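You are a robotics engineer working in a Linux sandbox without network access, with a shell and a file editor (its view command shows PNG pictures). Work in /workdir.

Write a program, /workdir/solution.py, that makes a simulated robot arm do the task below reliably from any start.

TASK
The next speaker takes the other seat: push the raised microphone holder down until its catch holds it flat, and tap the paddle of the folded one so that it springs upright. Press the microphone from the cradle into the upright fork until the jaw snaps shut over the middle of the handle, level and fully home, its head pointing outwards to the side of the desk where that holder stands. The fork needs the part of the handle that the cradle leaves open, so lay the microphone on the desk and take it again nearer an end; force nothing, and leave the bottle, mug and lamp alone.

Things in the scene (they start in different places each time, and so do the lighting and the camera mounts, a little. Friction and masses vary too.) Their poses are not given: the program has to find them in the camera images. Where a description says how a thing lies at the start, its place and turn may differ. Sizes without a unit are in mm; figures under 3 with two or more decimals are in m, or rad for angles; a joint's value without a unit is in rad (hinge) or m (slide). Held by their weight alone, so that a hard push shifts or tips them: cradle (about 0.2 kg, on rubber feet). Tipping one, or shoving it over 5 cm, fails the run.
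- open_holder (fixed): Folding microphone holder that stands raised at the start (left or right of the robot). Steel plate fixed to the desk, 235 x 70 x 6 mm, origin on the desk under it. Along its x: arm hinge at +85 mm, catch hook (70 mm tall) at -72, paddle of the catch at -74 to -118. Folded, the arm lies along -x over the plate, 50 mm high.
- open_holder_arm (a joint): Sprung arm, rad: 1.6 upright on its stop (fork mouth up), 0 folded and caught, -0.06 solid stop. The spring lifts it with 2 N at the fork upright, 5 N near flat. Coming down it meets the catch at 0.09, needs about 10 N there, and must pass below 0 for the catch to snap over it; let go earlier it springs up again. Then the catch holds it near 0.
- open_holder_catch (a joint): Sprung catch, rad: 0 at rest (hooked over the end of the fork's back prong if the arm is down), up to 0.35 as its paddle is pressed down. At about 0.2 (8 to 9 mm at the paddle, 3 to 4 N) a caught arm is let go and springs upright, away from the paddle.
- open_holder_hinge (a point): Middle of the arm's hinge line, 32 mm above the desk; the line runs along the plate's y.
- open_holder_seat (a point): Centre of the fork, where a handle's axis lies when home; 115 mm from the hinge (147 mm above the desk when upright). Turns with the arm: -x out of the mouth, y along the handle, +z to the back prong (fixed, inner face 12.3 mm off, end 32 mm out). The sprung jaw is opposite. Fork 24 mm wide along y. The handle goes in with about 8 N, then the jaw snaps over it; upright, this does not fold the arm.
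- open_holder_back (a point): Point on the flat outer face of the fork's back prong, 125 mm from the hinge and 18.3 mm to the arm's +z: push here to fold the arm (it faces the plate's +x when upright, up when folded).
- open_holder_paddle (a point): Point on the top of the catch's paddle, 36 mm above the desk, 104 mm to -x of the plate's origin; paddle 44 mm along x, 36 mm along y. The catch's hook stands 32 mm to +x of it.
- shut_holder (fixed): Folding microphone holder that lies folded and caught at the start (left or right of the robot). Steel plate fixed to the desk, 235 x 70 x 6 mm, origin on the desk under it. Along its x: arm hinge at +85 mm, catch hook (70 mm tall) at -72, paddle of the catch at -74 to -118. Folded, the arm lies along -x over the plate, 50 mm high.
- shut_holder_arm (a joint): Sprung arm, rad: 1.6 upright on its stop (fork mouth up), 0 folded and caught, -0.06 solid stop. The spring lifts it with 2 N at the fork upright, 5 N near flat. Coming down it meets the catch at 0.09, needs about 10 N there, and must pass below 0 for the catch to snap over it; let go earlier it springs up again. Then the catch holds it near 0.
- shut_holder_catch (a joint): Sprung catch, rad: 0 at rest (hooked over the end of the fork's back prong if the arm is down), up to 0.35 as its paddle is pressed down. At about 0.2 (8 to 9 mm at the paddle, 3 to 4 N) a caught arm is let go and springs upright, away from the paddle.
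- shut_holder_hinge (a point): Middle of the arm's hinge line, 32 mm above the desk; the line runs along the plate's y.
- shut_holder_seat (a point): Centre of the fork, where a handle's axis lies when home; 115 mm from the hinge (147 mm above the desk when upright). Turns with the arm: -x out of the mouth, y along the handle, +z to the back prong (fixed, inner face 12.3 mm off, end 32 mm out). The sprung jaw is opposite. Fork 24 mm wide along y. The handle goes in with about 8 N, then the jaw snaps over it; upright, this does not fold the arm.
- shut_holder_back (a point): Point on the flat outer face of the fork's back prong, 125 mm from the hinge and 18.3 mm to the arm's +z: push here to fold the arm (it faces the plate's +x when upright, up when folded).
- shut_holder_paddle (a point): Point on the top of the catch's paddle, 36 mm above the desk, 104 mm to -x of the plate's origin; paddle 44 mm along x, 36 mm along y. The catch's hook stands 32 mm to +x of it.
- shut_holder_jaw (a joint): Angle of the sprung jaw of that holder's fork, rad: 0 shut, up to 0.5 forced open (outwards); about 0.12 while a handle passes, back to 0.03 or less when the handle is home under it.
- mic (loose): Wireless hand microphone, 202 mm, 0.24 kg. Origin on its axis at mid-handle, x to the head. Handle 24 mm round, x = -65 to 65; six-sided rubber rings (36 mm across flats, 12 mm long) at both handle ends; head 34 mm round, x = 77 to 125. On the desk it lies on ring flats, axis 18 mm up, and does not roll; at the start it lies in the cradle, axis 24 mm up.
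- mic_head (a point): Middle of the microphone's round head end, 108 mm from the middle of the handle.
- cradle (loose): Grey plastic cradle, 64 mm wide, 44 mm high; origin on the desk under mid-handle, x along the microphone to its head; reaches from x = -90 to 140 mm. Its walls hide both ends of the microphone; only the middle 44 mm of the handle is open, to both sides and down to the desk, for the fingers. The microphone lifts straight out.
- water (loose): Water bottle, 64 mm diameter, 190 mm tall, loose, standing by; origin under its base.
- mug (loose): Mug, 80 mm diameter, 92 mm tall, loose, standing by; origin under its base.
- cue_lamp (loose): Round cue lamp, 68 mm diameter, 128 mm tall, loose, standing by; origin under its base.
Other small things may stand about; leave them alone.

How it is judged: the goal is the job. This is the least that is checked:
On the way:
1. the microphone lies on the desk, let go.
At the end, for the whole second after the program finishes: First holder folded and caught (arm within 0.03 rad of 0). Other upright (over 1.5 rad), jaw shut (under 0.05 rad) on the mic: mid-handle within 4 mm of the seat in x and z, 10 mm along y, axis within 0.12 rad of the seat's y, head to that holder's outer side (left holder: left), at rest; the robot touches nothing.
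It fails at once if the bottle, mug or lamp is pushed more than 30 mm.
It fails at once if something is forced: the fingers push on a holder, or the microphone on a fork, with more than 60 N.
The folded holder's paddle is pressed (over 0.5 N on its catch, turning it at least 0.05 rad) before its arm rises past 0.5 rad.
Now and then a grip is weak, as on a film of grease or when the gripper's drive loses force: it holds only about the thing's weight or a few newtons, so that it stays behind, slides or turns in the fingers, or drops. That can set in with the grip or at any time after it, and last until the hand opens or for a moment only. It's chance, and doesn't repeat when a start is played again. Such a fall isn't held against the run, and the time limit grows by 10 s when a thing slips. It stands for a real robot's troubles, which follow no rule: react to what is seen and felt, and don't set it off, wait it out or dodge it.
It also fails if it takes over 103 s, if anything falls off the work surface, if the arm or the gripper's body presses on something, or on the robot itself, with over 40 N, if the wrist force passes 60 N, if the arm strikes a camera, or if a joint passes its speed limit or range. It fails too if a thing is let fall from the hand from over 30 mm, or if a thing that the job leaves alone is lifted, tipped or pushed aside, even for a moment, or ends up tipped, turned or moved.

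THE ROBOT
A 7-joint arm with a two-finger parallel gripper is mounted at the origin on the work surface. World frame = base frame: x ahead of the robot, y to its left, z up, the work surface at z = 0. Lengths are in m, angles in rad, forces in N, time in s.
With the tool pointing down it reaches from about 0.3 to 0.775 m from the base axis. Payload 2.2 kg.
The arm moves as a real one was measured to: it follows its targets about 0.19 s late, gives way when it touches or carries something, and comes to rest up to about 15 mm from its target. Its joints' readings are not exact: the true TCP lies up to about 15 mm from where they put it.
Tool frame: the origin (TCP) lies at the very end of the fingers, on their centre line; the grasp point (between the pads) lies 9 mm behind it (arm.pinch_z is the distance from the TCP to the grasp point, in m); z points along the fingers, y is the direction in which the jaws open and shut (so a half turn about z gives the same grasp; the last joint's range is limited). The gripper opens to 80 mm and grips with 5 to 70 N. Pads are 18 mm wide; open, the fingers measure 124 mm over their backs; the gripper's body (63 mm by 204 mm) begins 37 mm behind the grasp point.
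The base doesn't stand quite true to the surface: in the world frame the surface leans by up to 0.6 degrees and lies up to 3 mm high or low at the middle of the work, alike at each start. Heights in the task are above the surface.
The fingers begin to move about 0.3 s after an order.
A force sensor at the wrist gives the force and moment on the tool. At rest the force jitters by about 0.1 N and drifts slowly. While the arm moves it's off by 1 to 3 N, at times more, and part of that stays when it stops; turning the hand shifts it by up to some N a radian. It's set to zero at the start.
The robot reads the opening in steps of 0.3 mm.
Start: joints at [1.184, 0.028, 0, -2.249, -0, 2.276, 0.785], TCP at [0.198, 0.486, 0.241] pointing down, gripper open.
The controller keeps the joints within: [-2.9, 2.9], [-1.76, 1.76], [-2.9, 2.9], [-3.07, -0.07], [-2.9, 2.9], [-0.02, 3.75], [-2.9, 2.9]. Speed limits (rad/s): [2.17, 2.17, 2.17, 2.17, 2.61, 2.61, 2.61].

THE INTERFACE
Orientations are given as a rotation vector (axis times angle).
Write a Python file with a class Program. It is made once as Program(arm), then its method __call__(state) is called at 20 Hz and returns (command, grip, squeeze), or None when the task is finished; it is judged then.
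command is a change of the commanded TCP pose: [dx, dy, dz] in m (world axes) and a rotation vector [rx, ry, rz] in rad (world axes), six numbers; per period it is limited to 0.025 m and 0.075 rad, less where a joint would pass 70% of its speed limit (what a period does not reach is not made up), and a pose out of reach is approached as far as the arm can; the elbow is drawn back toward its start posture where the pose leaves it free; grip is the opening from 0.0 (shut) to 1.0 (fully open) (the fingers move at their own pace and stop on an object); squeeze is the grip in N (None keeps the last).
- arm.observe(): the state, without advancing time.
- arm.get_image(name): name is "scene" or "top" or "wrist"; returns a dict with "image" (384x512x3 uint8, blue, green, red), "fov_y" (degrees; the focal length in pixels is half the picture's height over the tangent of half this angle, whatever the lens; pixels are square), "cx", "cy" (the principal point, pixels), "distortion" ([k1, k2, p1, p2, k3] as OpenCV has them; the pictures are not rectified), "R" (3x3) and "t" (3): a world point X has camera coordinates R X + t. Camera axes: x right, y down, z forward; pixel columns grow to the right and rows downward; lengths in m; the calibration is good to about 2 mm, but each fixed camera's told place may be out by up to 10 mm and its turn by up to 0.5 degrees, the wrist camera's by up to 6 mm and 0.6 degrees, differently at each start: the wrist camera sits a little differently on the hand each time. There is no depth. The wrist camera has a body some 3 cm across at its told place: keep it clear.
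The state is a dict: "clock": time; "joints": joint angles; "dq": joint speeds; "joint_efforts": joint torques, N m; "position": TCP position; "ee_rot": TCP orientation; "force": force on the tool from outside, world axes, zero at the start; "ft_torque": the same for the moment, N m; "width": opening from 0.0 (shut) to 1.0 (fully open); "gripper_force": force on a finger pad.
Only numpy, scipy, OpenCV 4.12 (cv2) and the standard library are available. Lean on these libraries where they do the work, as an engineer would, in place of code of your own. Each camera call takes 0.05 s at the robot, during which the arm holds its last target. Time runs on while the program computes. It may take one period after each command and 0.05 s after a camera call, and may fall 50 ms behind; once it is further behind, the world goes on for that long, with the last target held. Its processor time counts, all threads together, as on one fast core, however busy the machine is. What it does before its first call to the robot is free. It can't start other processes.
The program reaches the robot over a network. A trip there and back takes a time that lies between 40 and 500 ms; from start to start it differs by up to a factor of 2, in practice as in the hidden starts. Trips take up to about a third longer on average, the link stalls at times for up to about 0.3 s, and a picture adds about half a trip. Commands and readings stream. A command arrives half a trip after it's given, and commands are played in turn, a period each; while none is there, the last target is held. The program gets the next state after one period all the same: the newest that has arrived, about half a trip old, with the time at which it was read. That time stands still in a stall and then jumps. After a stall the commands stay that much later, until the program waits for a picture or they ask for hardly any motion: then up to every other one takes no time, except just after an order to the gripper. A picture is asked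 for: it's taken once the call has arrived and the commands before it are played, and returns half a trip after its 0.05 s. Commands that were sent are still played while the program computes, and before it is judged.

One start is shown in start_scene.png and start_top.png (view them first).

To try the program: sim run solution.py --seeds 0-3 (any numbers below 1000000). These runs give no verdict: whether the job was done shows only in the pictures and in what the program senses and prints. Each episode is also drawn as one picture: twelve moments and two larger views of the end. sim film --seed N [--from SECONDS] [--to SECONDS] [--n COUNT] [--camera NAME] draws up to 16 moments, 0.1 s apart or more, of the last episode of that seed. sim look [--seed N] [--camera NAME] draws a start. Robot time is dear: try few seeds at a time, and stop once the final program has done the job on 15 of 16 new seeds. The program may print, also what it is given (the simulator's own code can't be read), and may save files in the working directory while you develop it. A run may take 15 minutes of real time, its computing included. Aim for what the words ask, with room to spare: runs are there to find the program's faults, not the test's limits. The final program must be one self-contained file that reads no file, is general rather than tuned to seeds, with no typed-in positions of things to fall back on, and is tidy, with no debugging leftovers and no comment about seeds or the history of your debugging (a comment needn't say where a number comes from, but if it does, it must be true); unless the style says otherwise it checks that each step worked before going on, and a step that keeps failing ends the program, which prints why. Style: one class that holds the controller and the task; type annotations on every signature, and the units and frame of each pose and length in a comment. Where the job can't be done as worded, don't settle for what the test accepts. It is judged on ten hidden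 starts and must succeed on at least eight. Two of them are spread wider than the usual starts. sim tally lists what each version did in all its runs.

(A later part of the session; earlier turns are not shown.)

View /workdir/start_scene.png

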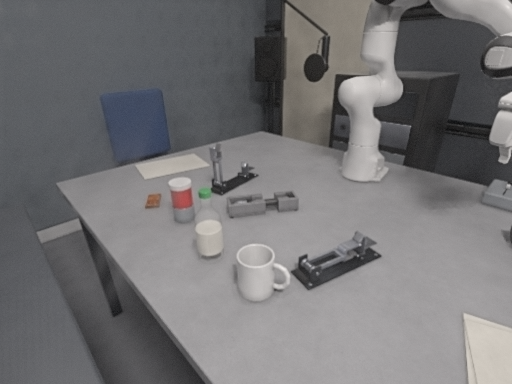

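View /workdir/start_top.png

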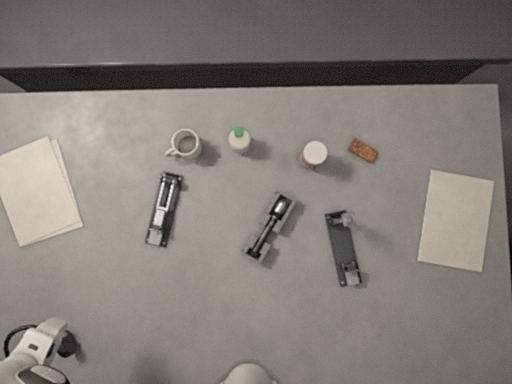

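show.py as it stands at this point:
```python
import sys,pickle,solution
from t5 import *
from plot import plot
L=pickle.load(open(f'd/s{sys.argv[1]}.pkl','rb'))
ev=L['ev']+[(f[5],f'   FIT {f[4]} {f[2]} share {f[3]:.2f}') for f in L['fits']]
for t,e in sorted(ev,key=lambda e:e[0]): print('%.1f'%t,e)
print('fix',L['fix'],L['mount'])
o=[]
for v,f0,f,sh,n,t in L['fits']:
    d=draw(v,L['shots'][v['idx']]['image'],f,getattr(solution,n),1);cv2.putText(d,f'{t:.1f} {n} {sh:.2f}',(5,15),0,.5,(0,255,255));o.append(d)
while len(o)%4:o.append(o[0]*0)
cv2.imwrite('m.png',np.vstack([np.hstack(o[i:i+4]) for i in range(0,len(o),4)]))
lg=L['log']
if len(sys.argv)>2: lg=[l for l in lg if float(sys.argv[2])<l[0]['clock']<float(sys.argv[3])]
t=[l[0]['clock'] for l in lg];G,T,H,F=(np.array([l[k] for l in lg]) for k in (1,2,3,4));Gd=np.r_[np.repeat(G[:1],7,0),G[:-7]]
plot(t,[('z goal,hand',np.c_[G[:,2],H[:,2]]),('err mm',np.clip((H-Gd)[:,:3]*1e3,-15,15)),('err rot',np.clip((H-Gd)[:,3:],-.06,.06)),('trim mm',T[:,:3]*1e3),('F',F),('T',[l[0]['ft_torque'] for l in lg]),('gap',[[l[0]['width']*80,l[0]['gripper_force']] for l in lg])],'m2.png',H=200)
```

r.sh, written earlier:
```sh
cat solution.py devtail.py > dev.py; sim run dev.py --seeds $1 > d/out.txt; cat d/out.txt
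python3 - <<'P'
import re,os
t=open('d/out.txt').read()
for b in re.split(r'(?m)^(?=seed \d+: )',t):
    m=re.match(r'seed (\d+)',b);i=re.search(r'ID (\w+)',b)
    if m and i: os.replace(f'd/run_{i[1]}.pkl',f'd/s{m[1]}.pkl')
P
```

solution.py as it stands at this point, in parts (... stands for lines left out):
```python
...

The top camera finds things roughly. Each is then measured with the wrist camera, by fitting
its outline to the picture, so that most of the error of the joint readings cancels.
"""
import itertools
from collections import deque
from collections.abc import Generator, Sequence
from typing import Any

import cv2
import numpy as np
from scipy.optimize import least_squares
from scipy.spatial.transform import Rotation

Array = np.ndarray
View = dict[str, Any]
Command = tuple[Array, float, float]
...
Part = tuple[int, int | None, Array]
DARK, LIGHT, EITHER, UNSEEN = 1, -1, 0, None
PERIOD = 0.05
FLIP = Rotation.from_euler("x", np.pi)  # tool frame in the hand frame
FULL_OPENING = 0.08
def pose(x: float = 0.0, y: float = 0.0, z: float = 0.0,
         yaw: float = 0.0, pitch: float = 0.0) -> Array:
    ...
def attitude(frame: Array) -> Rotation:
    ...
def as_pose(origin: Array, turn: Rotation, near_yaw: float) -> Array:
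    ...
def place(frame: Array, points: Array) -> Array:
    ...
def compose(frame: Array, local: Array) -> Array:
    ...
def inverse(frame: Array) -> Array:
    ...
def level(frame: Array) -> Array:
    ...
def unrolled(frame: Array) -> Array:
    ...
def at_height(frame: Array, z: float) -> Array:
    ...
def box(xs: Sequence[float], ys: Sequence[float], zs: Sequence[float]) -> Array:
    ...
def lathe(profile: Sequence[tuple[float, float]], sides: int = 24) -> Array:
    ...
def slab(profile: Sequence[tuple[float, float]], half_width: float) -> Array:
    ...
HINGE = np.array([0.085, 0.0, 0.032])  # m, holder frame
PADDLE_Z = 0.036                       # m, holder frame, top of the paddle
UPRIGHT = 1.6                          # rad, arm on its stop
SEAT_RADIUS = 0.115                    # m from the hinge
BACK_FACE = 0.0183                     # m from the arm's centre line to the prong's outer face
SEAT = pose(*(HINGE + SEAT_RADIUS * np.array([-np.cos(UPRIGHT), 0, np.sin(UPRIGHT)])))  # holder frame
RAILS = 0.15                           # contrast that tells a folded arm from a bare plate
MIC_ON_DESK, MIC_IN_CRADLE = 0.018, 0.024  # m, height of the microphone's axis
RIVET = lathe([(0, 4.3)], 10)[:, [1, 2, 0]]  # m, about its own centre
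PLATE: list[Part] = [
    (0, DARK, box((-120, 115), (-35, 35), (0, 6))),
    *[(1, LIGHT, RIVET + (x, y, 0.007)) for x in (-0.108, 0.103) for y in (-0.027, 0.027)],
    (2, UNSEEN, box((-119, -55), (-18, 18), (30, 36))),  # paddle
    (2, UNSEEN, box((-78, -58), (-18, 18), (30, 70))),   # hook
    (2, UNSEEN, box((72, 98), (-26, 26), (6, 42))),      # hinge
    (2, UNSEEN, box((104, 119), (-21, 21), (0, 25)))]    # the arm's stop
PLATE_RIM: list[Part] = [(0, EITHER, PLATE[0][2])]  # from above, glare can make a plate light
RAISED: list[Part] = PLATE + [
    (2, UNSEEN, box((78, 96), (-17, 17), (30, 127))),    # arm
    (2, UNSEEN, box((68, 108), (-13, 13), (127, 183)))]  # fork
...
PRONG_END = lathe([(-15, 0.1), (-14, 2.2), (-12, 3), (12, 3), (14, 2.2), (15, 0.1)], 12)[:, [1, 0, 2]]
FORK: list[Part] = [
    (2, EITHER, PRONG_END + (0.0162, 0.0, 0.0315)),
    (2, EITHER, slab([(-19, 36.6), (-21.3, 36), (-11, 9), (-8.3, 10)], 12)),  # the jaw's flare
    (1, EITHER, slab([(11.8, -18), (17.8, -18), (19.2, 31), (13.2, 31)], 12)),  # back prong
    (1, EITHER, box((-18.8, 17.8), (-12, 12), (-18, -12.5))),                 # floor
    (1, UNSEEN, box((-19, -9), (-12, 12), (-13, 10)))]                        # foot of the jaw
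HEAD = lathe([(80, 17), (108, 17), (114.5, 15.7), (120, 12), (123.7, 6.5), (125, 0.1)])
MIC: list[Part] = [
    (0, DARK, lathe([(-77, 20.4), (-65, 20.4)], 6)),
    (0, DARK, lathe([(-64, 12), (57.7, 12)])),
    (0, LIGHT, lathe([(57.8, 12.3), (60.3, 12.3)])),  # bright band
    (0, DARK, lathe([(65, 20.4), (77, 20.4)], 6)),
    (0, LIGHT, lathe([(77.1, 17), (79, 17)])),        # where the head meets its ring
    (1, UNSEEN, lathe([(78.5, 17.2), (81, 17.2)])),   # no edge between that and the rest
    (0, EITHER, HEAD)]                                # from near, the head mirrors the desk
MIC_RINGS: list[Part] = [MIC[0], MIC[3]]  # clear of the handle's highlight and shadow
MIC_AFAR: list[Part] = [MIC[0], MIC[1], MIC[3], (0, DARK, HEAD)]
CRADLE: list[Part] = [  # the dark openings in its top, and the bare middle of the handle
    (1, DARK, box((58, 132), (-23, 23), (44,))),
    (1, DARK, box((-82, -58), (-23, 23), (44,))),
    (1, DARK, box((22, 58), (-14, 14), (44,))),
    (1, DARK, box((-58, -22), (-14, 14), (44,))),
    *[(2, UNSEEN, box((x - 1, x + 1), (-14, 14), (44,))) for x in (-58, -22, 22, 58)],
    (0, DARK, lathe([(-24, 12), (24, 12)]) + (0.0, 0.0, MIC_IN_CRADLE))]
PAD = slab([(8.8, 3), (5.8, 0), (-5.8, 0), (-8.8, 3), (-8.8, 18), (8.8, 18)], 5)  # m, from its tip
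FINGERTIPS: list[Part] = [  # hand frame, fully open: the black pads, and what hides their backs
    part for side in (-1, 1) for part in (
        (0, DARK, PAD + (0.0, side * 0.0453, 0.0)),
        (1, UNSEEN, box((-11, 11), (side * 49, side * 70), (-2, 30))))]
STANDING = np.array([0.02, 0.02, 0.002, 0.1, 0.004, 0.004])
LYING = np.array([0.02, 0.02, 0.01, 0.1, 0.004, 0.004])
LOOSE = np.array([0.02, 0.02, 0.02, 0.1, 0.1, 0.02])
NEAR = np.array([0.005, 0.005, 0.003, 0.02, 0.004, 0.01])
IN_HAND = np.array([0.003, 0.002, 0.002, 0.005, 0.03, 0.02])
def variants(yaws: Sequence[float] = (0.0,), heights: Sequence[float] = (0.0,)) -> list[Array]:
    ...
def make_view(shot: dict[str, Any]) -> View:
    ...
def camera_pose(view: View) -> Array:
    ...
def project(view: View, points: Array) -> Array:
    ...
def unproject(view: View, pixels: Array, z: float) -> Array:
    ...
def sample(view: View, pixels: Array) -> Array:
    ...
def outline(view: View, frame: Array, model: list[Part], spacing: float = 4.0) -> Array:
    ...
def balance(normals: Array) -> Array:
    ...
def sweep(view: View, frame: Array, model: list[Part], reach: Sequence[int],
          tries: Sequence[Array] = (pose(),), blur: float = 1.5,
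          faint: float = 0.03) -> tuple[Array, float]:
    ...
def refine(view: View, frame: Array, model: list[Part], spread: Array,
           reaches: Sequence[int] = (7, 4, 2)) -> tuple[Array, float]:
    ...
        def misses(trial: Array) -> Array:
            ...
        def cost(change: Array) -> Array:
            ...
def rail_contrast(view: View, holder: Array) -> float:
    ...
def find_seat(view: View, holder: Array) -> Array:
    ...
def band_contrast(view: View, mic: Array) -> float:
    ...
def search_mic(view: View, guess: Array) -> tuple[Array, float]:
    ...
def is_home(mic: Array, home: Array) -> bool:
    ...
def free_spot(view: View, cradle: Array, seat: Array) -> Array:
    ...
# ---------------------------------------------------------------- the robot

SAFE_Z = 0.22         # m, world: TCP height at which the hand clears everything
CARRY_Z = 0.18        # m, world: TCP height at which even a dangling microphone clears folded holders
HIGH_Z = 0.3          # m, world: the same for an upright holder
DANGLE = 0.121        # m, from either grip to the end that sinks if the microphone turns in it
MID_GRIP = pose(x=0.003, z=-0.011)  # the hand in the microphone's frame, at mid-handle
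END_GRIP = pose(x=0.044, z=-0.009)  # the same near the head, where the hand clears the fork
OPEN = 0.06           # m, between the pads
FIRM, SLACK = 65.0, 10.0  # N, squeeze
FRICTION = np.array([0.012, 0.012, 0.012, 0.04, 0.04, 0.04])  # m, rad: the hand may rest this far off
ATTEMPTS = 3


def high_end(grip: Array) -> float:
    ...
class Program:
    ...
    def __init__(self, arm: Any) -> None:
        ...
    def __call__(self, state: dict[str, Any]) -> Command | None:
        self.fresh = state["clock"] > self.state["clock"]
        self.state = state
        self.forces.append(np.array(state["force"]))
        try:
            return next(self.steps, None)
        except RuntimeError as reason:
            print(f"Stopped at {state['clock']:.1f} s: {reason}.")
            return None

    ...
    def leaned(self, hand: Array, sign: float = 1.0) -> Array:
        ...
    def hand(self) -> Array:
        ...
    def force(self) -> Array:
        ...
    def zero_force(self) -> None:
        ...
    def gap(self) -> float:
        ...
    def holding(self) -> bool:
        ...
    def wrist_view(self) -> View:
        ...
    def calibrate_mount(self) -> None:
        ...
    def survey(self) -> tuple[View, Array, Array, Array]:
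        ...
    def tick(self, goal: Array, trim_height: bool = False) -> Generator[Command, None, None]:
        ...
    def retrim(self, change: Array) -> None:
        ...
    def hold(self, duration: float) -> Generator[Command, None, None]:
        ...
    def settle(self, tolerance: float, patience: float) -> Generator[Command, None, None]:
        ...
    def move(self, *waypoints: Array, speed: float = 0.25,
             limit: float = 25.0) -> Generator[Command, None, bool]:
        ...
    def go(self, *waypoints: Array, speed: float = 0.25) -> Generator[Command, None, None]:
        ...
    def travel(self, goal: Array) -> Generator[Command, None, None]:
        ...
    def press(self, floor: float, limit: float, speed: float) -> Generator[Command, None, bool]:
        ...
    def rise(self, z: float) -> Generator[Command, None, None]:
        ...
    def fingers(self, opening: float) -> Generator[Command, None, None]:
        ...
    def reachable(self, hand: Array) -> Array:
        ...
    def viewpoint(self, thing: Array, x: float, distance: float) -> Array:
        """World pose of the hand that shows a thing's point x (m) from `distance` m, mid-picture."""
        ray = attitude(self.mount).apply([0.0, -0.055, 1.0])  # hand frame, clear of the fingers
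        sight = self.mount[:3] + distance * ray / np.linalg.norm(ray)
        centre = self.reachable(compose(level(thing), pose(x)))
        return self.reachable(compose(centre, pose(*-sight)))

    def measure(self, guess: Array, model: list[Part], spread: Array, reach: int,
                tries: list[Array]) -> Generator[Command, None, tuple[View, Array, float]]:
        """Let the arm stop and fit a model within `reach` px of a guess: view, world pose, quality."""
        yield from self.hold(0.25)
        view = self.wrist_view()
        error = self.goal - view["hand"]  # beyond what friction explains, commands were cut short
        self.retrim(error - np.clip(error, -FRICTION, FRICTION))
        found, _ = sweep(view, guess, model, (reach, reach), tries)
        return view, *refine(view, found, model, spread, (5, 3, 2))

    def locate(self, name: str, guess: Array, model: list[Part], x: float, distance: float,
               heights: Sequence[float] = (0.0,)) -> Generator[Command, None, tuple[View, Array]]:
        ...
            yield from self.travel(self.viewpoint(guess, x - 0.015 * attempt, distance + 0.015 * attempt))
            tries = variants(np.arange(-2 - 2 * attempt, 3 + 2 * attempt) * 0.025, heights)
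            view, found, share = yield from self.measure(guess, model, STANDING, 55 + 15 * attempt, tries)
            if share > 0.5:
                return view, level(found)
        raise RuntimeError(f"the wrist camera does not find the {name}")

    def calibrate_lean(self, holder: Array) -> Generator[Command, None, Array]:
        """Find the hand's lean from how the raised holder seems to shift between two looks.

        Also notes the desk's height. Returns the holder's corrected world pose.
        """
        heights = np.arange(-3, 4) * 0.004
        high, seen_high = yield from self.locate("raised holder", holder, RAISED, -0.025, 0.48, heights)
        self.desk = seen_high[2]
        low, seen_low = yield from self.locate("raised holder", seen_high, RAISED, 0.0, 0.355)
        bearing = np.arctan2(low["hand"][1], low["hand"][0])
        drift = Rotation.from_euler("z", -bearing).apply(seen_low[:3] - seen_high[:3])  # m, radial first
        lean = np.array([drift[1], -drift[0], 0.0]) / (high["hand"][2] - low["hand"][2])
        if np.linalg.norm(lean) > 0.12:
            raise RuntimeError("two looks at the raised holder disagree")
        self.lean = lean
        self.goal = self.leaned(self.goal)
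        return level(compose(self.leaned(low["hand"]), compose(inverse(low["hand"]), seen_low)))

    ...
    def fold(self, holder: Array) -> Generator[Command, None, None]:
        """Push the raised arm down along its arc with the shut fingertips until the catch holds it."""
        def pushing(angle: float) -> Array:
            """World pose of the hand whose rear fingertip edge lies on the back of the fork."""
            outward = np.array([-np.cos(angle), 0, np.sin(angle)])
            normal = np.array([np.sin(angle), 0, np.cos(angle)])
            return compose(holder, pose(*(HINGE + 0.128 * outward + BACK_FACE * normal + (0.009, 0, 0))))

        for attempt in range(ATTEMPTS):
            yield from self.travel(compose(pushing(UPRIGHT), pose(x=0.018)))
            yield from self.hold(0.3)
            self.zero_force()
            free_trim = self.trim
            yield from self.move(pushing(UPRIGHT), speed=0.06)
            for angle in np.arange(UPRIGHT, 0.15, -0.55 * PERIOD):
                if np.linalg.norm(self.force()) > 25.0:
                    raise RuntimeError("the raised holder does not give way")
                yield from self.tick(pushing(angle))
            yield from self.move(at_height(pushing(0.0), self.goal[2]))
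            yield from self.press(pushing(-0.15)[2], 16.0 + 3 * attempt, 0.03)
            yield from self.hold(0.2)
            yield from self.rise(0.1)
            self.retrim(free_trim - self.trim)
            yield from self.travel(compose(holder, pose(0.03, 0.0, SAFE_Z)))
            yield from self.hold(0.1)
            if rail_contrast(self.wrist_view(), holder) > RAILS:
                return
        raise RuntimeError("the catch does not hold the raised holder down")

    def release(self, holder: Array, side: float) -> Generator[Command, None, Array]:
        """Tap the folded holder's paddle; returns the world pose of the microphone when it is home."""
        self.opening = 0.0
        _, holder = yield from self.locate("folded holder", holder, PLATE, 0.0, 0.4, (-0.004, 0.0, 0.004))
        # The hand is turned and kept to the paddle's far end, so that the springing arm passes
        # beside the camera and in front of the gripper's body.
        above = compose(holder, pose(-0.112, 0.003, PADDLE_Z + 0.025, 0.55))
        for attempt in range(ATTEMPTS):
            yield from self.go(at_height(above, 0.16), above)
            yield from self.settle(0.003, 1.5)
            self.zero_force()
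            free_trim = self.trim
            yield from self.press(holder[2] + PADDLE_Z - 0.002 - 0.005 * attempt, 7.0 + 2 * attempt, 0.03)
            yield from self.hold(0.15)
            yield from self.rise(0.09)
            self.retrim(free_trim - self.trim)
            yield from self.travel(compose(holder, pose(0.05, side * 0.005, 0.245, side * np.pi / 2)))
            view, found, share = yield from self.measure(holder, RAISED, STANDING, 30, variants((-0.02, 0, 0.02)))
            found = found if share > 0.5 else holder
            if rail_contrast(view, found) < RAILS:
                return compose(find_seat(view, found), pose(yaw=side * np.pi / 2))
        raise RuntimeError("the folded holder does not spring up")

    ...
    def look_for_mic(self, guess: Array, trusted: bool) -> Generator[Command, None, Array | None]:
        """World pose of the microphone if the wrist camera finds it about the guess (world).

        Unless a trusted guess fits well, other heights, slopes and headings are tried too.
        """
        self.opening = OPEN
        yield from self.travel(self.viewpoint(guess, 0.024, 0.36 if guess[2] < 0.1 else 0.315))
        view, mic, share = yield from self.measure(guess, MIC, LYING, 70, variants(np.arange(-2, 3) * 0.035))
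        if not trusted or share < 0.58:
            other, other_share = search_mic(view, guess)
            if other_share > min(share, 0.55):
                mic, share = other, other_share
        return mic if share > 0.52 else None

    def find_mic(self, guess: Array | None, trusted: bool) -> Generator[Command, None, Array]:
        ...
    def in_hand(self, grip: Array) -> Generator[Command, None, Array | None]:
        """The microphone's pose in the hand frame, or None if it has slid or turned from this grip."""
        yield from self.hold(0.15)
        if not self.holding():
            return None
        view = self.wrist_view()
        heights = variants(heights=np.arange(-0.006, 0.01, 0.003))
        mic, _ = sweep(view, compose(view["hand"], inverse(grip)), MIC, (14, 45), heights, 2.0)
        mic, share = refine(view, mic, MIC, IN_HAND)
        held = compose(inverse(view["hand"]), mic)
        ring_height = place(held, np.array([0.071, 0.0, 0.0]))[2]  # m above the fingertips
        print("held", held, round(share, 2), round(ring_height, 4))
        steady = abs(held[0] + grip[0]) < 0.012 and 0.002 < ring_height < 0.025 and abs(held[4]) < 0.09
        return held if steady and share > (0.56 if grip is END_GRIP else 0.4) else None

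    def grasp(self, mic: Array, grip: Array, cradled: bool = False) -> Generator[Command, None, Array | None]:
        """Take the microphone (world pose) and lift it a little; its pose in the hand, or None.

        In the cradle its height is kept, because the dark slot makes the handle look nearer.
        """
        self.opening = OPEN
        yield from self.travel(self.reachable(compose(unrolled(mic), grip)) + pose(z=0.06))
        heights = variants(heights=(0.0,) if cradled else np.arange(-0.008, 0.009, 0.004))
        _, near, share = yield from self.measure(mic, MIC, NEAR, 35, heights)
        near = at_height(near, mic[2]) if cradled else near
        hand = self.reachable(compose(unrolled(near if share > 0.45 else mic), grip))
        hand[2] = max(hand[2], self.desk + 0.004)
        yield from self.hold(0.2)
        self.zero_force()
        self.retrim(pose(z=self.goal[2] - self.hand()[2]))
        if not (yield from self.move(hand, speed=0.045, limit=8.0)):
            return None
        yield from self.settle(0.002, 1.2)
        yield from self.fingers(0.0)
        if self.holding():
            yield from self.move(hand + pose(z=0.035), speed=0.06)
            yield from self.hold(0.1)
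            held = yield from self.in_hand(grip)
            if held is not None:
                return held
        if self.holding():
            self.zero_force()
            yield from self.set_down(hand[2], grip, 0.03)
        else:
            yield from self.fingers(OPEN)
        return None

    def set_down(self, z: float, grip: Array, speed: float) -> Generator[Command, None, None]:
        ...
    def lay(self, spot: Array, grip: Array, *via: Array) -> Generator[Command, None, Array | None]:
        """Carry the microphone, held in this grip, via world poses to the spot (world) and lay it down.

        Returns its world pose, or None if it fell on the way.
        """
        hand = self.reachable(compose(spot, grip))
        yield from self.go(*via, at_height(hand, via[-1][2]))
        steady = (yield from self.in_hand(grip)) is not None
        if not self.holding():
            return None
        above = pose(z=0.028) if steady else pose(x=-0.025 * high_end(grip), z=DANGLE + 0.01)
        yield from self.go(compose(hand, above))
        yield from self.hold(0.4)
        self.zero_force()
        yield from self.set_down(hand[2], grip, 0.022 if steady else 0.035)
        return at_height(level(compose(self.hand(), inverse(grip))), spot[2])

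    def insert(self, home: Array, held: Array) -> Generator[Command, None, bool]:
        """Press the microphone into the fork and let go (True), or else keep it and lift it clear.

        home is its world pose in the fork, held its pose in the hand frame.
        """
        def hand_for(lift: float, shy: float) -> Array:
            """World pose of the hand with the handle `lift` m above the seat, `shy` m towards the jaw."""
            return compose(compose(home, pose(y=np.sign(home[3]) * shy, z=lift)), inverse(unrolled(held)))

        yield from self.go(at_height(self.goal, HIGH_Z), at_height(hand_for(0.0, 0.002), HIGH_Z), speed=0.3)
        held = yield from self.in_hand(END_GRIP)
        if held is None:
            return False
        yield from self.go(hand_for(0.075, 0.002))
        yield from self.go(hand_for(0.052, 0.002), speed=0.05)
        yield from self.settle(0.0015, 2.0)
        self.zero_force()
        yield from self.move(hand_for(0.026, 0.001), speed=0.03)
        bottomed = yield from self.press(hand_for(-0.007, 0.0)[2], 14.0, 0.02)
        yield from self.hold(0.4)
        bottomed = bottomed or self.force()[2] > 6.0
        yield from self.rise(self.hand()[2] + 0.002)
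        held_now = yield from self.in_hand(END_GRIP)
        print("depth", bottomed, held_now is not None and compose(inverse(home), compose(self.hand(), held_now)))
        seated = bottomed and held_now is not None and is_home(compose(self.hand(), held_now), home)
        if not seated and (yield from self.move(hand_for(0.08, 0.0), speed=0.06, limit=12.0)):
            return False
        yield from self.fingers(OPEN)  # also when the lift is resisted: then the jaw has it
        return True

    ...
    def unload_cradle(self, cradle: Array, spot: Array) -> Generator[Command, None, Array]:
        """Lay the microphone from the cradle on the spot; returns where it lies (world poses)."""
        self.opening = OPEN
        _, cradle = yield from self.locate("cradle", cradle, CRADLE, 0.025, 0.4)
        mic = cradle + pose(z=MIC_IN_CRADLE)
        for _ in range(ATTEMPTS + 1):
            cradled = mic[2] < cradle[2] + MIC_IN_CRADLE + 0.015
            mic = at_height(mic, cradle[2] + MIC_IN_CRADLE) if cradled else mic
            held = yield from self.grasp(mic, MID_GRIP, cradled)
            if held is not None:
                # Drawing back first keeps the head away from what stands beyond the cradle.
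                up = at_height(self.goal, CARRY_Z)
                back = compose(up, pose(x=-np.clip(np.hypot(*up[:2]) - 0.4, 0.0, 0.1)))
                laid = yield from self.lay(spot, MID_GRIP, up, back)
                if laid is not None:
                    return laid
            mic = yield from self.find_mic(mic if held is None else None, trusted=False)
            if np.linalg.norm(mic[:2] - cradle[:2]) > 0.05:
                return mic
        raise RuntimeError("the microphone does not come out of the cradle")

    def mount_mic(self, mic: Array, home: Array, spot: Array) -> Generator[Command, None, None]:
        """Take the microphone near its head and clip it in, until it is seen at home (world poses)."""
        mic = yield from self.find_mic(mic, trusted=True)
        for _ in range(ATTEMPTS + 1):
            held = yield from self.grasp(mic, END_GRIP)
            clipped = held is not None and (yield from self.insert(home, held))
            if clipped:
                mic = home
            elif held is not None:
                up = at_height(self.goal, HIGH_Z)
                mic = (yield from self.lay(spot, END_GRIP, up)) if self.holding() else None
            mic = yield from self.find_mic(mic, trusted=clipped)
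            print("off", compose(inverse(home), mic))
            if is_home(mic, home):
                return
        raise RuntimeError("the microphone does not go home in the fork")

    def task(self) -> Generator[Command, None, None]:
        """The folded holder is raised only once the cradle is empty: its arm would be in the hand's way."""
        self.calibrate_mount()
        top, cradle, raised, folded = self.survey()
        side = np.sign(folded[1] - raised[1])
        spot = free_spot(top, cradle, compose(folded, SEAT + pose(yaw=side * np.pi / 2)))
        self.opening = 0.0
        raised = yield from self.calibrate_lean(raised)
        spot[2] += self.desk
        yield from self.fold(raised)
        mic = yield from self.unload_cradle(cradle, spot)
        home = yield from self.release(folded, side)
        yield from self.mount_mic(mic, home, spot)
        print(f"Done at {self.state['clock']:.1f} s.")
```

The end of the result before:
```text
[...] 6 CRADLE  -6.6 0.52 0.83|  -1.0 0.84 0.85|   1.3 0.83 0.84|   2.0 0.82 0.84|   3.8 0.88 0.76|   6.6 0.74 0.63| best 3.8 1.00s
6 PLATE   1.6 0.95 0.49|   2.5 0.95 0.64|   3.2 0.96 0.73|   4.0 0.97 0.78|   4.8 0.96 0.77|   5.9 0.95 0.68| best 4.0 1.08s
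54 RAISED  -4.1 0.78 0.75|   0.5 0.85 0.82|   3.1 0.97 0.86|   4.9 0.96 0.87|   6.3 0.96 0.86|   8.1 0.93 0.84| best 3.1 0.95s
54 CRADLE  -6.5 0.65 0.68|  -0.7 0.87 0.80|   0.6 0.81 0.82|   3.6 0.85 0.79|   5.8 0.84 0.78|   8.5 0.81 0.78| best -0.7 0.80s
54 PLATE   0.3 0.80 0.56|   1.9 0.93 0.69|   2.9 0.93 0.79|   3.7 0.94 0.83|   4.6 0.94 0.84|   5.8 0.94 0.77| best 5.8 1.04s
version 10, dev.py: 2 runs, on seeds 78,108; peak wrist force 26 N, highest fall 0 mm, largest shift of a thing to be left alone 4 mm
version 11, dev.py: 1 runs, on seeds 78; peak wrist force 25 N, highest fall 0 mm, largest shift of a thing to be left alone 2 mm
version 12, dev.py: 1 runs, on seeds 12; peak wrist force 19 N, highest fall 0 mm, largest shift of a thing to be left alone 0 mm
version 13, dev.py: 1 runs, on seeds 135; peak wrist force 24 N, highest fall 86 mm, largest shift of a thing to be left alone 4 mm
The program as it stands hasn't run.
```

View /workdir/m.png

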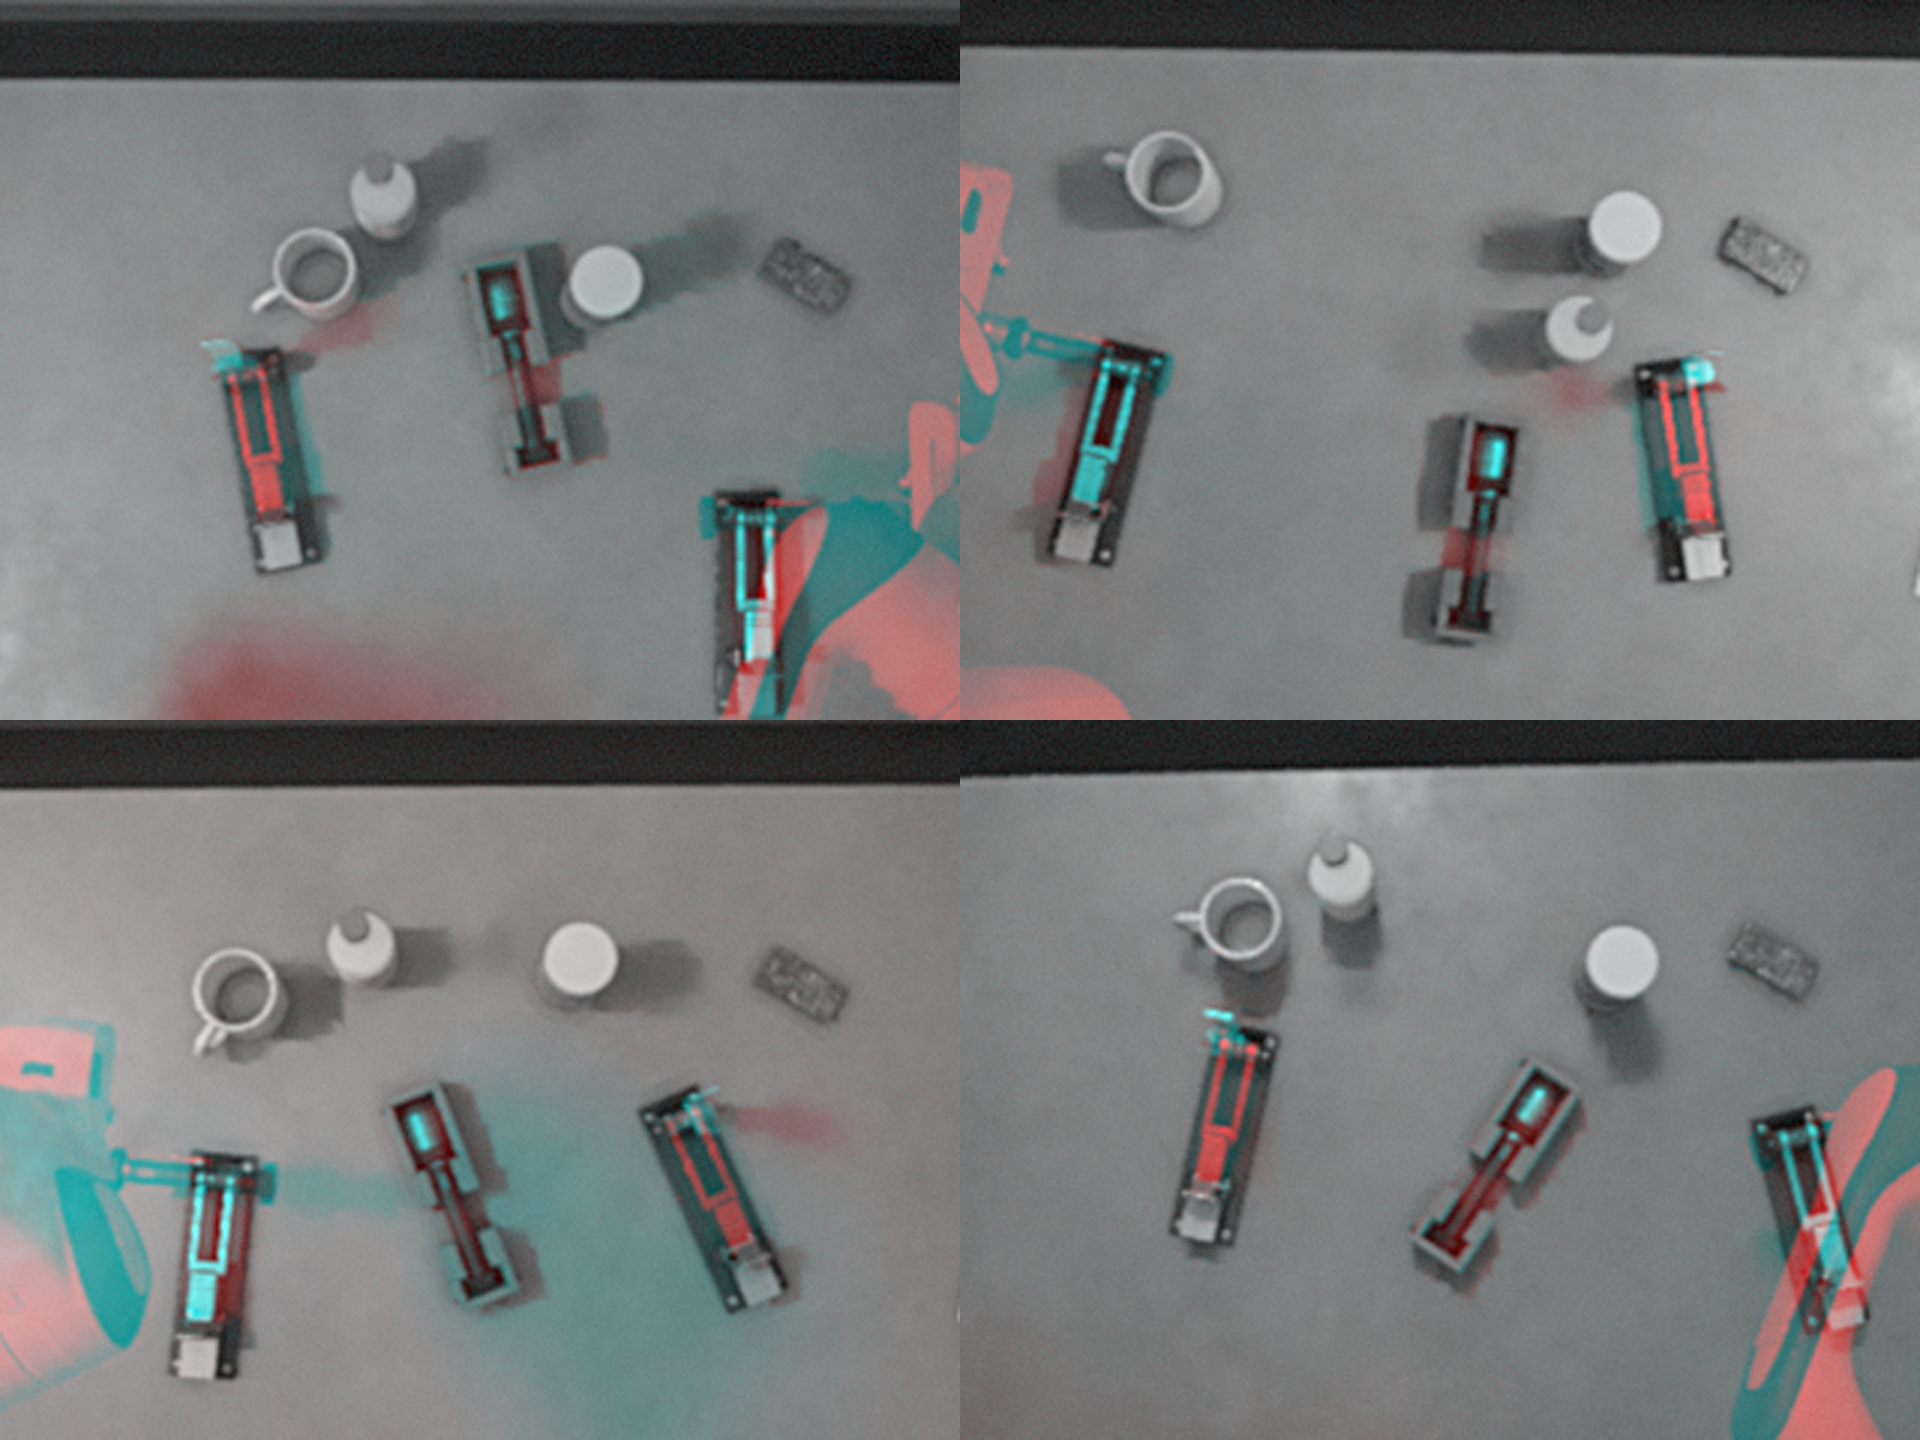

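```bash
cd /workdir && python3 - <<'P'
s=open('solution.py').read()
def rep(a,b):
    global s
    assert s.count(a)==1,(a,s.count(a))
    s=s.replace(a,b)
a=s.index("    def measure("); b=s.index("    def calibrate_lean(")
s=s[:a]+'''    def measure(self, guess: Array, model: list[Part], spread: Array, reach: int, yaws: Sequence[float],
                heights: Sequence[float]) -> Generator[Command, None, tuple[View, Array, float]]:
        """Let the arm stop and fit a model within `reach` px of a guess: view, world pose, quality.

        yaws (rad) and heights (m) are the changes to the guess (world) that are tried.
        """
        yield from self.hold(0.25)
        view = self.wrist_view()
        error = self.goal - view["hand"]  # beyond what friction explains, commands were cut short
        self.retrim(error - np.clip(error, -FRICTION, FRICTION))
        starts = [sweep(view, guess, model, (reach, reach), variants(yaws, [z]))[0] for z in heights]
        fits = [refine(view, start, model, spread, (5, 3, 2)) for start in starts]
        return view, *max(fits, key=itemgetter(1))

    def locate(self, name: str, guess: Array, model: list[Part], x: float, distance: float,
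               heights: Sequence[float] = (-0.005, 0.0, 0.005)) -> Generator[Command, None, tuple[View, Array]]:
        """Look at the point x (m) of a thing on the desk from `distance` m: the view and its world pose.

        heights (m) are the offsets from the desk's supposed height that are tried.
        """
        guess = at_height(guess, self.desk)
        for attempt in range(ATTEMPTS):
            yield from self.travel(self.viewpoint(guess, x - 0.015 * attempt, distance + 0.015 * attempt))
            yaws = np.arange(-2 - 2 * attempt, 3 + 2 * attempt) * 0.025
            view, found, share = yield from self.measure(guess, model, STANDING, 55 + 15 * attempt, yaws, heights)
            if share > 0.5:
                return view, level(found)
            self.report(f"the {name} is not clear in the wrist picture")
        raise RuntimeError(f"the wrist camera does not find the {name}")

'''+s[b:]
rep("from typing import Any","from operator import itemgetter\nfrom typing import Any")
rep("heights = np.arange(-3, 4) * 0.004","heights = np.arange(-2, 3) * 0.004")
rep("RAISED, 0.0, 0.355)","RAISED, -0.003, 0.36, [0.0])")
rep("PLATE, 0.0, 0.4, (-0.004, 0.0, 0.004))","PLATE, 0.0, 0.4)")
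rep("RAISED, STANDING, 30, variants((-0.02, 0, 0.02)))","RAISED, STANDING, 30, (-0.02, 0, 0.02), [0.0])")
rep("MIC, LYING, 70, variants(np.arange(-2, 3) * 0.035))","MIC, LYING, 70, np.arange(-2, 3) * 0.035, [0.0])")
rep('''        heights = variants(heights=(0.0,) if cradled else np.arange(-0.008, 0.009, 0.004))
        _, near, share = yield from self.measure(mic, MIC, NEAR, 35, heights)
''','''        heights = [0.0] if cradled else [-0.006, -0.002, 0.002, 0.006]
        _, near, share = yield from self.measure(mic, MIC, NEAR, 35, [0.0], heights)
''')
rep("END_GRIP = pose(x=0.044, z=-0.009)","END_GRIP = pose(x=0.044, z=-0.01)")
rep('''            yield from self.move(hand + pose(z=0.035), speed=0.06)
''','''            inward = -0.005 * hand[:2] / np.linalg.norm(hand[:2])  # m: the arm creeps outwards as it lifts
            yield from self.move(hand + pose(*inward, 0.035), speed=0.06)
''')
rep('''            print(f"Stopped at {state['clock']:.1f} s: {reason}.")
            return None
''','''            self.report(f"stopped, because {reason}")
            return None

    def report(self, news: str) -> None:
        print(f"{self.state['clock']:.1f} s: {news}")
''')
rep('''        print(f"Done at {self.state['clock']:.1f} s.")''','''        self.report("done")''')
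rep('''        print("held", held, round(share, 2), round(ring_height, 4))
''','')
rep('''        print("depth", bottomed, held_now is not None and compose(inverse(home), compose(self.hand(), held_now)))
''','')
rep('''            print("off", compose(inverse(home), mic))
            if is_home(mic, home):
                return
''','''            if is_home(mic, home):
                along, across, up = 1000 * compose(inverse(home), mic)[:3]  # mm, from the seat
                self.report(f"the handle is seen {along:.1f} mm along, {across:.1f} across, {up:.1f} above the seat")
                return
            self.report("the microphone is not in the fork")
''')
rep('''                return
        raise RuntimeError("the catch does not hold''','''                return
            self.report("the holder has sprung up again")
        raise RuntimeError("the catch does not hold''')
rep('''pose(yaw=side * np.pi / 2))
        raise RuntimeError("the folded''','''pose(yaw=side * np.pi / 2))
            self.report("the catch has not let go")
        raise RuntimeError("the folded''')
rep('''        if not self.holding():
            return None
        view = self.wrist_view()
''','''        if not self.holding():
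            self.report("the handle is no longer between the pads")
            return None
        view = self.wrist_view()
''')
rep('''        return held if steady and share > (0.56 if grip is END_GRIP else 0.4) else None
''','''        if steady and share > (0.56 if grip is END_GRIP else 0.4):
            return held
        self.report("the microphone has slid or turned in the fingers")
        return None
''')
rep('''            mic = yield from self.find_mic(mic if held is None else None, trusted=False)
''','''            self.report("the microphone did not reach its place on the desk")
            mic = yield from self.find_mic(mic if held is None else None, trusted=False)
''')
open('solution.py','w').write(s)
P
awk 'length>112{print FILENAME": "FNR": "length}' solution.py; bash r.sh 102 weak:fork; python3 show.py 102 50 75| sed -n 3,100p
```

View /workdir/m2.png

```text
solution.py: 662: 114
solution.py: 770: 116
solution.py: 935: 117
seed 102: ran (97.77 s, 1.82 s of it while the program computed)
  peaks (forces smoothed over 0.04 s; joint_speed as a share of its limit): {'wrist_N': 23.18, 'joint_speed': 0.55}
  printed:
    FAULT at 54.3417
    60.9 s: the microphone has slid or turned in the fingers
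    64.8 s: the microphone has slid or turned in the fingers
    74.7 s: the microphone is not in the fork
    95.8 s: the handle is seen -1.1 mm along, -0.6 across, 1.3 above the seat
    95.8 s: done
    ID 284a75 lean [0.049  0.0018 0.    ] fix [ 0.0016  0.001  -0.0047]
seed 102 drawn, picture: /workdir/pics/film_22_102.png
1 run
0.0    FIT FINGERTIPS [ 0.1985  0.4881  0.2373  1.1829 -0.0017  0.0001] share 0.84
2.9 locate (2.9s) -> [array([ 0.5732,  0.2281,  0.0006, -0.5555,  0.    ,  0.    ])]
2.9    FIT RAISED [ 0.56    0.2366 -0.0054 -0.5488  0.0003 -0.0001] share 0.68
2.9    FIT RAISED [ 0.573   0.228  -0.0018 -0.5564 -0.0002 -0.0001] share 0.95
2.9    FIT RAISED [ 0.5732  0.2281  0.0006 -0.5555 -0.0008  0.    ] share 0.99
2.9    FIT RAISED [ 0.5734  0.2282  0.0027 -0.5554 -0.0012  0.    ] share 0.91
2.9    FIT RAISED [ 0.5737  0.2281  0.0047 -0.5557 -0.0015  0.0001] share 0.84
4.5 locate (1.6s) -> [array([ 0.5712,  0.2333,  0.0019, -0.5465,  0.    ,  0.    ])]
4.5 calibrate_lean (4.5s) -> [ 0.5668  0.2448  0.0039 -0.5459  0.      0.    ]
4.5    FIT RAISED [ 0.5712  0.2333  0.0019 -0.5465 -0.0013  0.0001] share 0.95
11.6 press (2.1s) -> True F=[-4.7011 -5.2493 16.084 ] z=0.0482 floor=0.0349
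13.7 rails 0.357
13.7 fold (9.2s) -> None
15.9 locate (2.2s) -> [array([ 0.4523, -0.1138, -0.0006, -0.3496,  0.    ,  0.    ])]
15.9    FIT CRADLE [ 0.4521 -0.1139 -0.0038 -0.3513  0.     -0.0001] share 0.78
15.9    FIT CRADLE [ 0.4523 -0.1138 -0.0006 -0.3496  0.0005 -0.0001] share 0.83
15.9    FIT CRADLE [ 0.4525 -0.1139  0.0029 -0.3483  0.0007 -0.    ] share 0.83
17.8    FIT MIC [ 0.4534 -0.1134  0.0204 -0.3417  0.0002 -0.0007] share 0.72
20.9 settle (1.2s) -> None err=[-2.0463  0.3594 -3.2662  1.2051 -0.6796 -2.2384]
22.8 in_hand (0.1s) -> [-0.0061  0.0011  0.0197  0.0017 -0.0138  0.0099]
22.8 grasp (6.9s) -> [-0.0061  0.0011  0.0197  0.0017 -0.0138  0.0099]
22.8    FIT MIC [ 0.4519 -0.1108  0.0557 -0.3387 -0.0351  0.0205] share 0.45
25.8 in_hand (0.1s) -> [-0.0047  0.0001  0.0152  0.0027  0.0032 -0.0159]
25.8    FIT MIC [ 0.2649 -0.3538  0.19   -1.4828 -0.0046 -0.0175] share 0.60
29.1 press (1.7s) -> True F=[-1.3085  1.5885  5.6989] z=0.0052 floor=-0.0074
30.3 set_down (2.9s) -> None
30.3 lay (7.5s) -> [ 0.2748 -0.3607  0.0186 -1.5198  0.      0.    ]
30.3 unload_cradle (16.6s) -> [ 0.2748 -0.3607  0.0186 -1.5198  0.      0.    ]
33.0 locate (2.7s) -> [array([ 0.5466, -0.2645,  0.0053,  0.0366,  0.    ,  0.    ])]
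33.0    FIT PLATE [ 0.5466 -0.265  -0.0014  0.0384 -0.0005 -0.0001] share 0.92
33.0    FIT PLATE [ 0.5466 -0.2647  0.0022  0.0381 -0.0006 -0.0001] share 0.97
33.0    FIT PLATE [ 0.5466 -0.2645  0.0053  0.0366 -0.0002  0.    ] share 0.98
35.8 settle (0.8s) -> None err=[ 1.6635 -0.3098  1.3082  7.3185 -3.38   -9.7302]
37.1 press (1.3s) -> False F=[-1.4044  0.6685  2.4631] z=0.0391 floor=0.0393
41.1 rails 0.018
41.1 release (10.8s) -> [ 0.6335 -0.259   0.1499 -1.5269  0.      0.    ]
41.1    FIT RAISED [ 0.5459 -0.2623  0.0029  0.044  -0.001  -0.0002] share 0.98
41.1    FIT FORK [ 0.6335 -0.259   0.1499  0.0439  0.      0.0001] share 0.64
43.2 look_for_mic (2.1s) -> [ 0.2714 -0.3565  0.0199 -1.5248  0.0002  0.0001]
43.2 find_mic (2.1s) -> [ 0.2714 -0.3565  0.0199 -1.5248  0.0002  0.0001]
43.2    FIT MIC [ 0.2714 -0.3565  0.0199 -1.5248  0.0002  0.0001] share 0.77
45.0    FIT MIC [ 0.2701 -0.3572  0.0191 -1.5096 -0.0012  0.0009] share 0.77
45.0    FIT MIC [ 0.2701 -0.3572  0.0193 -1.5094 -0.0007  0.001 ] share 0.77
45.0    FIT MIC [ 0.27   -0.3572  0.0195 -1.5089 -0.0002  0.001 ] share 0.78
45.0    FIT MIC [ 0.27   -0.3604  0.029  -1.5125  0.0005 -0.001 ] share 0.69
48.1 settle (1.2s) -> None err=[-1.4237  1.4575 -3.1388  2.4579 -1.4822 -2.4772]
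49.9 in_hand (0.1s) -> [-0.0453 -0.0002  0.0085  0.0011 -0.0144 -0.012 ]
49.9 grasp (6.7s) -> [-0.0453 -0.0002  0.0085  0.0011 -0.0144 -0.012 ]
49.9    FIT MIC [ 0.2715 -0.3571  0.0412 -1.5047 -0.0319  0.0073] share 0.93
52.6 in_hand (0.1s) -> [-0.0453 -0.0001  0.0087  0.0007 -0.0121 -0.0111]
52.6    FIT MIC [ 0.6224 -0.2505  0.3007 -1.5079  0.0122  0.0015] share 0.95
56.0 settle (2.0s) -> None err=[-1.1843 -0.3797  2.6473  7.4984  1.011   2.2553]
59.9 press (3.1s) -> False F=[-0.0075  0.2651  7.0391] z=0.1333 floor=0.1336
60.8 in_hand (0.2s) -> None
60.8    FIT MIC [ 0.6315 -0.2592  0.1305 -1.5308  0.0103  0.0004] share 0.27
62.7 insert (12.8s) -> False
64.8 in_hand (0.2s) -> None
64.8    FIT MIC [ 0.2779 -0.3591  0.3209 -1.54    0.0206 -0.0064] share 0.10
68.4 press (2.0s) -> True F=[ 0.0784 -1.8696  4.1025] z=0.0918 floor=-0.0064
71.8 press (1.2s) -> True F=[-2.0909  1.8321  7.5166] z=0.0143 floor=-0.0064
73.1 set_down (6.6s) -> None
73.1 lay (10.4s) -> [ 0.277  -0.3705  0.0186 -1.5184  0.      0.    ]
74.7 look_for_mic (1.6s) -> [ 0.2729 -0.3686  0.0198 -1.5038  0.0002  0.    ]
74.7 find_mic (1.6s) -> [ 0.2729 -0.3686  0.0198 -1.5038  0.0002  0.    ]
74.7    FIT MIC [ 0.2729 -0.3686  0.0199 -1.5038  0.0001  0.    ] share 0.74
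74.7    FIT MIC [ 0.2729 -0.3686  0.0198 -1.5038  0.0002  0.    ] share 0.76
76.6    FIT MIC [ 0.2708 -0.37    0.0194 -1.4897 -0.0013  0.0005] share 0.74
76.6    FIT MIC [ 0.2708 -0.37    0.0196 -1.4894 -0.0007  0.0004] share 0.74
76.6    FIT MIC [ 0.2708 -0.3701  0.0198 -1.4892  0.      0.0003] share 0.74
76.6    FIT MIC [ 0.2709 -0.3724  0.0257 -1.4908  0.0009  0.0002] share 0.61
80.0 settle (1.2s) -> None err=[-1.5261  1.5826 -3.8556  1.6451 -0.981  -1.0595]
82.0 in_hand (0.2s) -> [-0.0456 -0.0001  0.0087 -0.0008 -0.0138 -0.0093]
82.0 grasp (7.3s) -> [-0.0456 -0.0001  0.0087 -0.0008 -0.0138 -0.0093]
82.0    FIT MIC [ 0.2721 -0.3704  0.041  -1.4912 -0.0343  0.0092] share 0.95
84.7 in_hand (0.1s) -> [-0.0455 -0.0001  0.0089 -0.0009 -0.0108 -0.0097]
84.7    FIT MIC [ 0.6233 -0.2499  0.301  -1.5084  0.0156  0.0098] share 0.95
88.1 settle (2.0s) -> None err=[-1.6334  0.5423  1.5977  7.4654  3.2944 -2.2216]
92.1 press (3.2s) -> True F=[-2.5554  1.5329 14.3641] z=0.1429 floor=0.1334
93.1 in_hand (0.2s) -> [-0.0456 -0.0001  0.0079  0.0007 -0.013   0.0007]
93.1    FIT MIC [ 0.6327 -0.2594  0.153  -1.5231 -0.0056  0.0038] share 0.91
94.2 insert (12.3s) -> True
95.7 look_for_mic (1.5s) -> [ 0.6329 -0.2579  0.1511 -1.5372  0.0004 -0.    ]
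95.7 find_mic (1.5s) -> [ 0.6329 -0.2579  0.1511 -1.5372  0.0004 -0.    ]
95.7 mount_mic (54.6s) -> None
95.7    FIT MIC [ 0.6329 -0.2579  0.1511 -1.5372  0.0004 -0.    ] share 0.67
fix [ 0.0016  0.001  -0.0047  0.0002 -0.      0.0002] [ 0.0701  0.0119  0.0915 -1.5715 -0.0013  2.8062]
```

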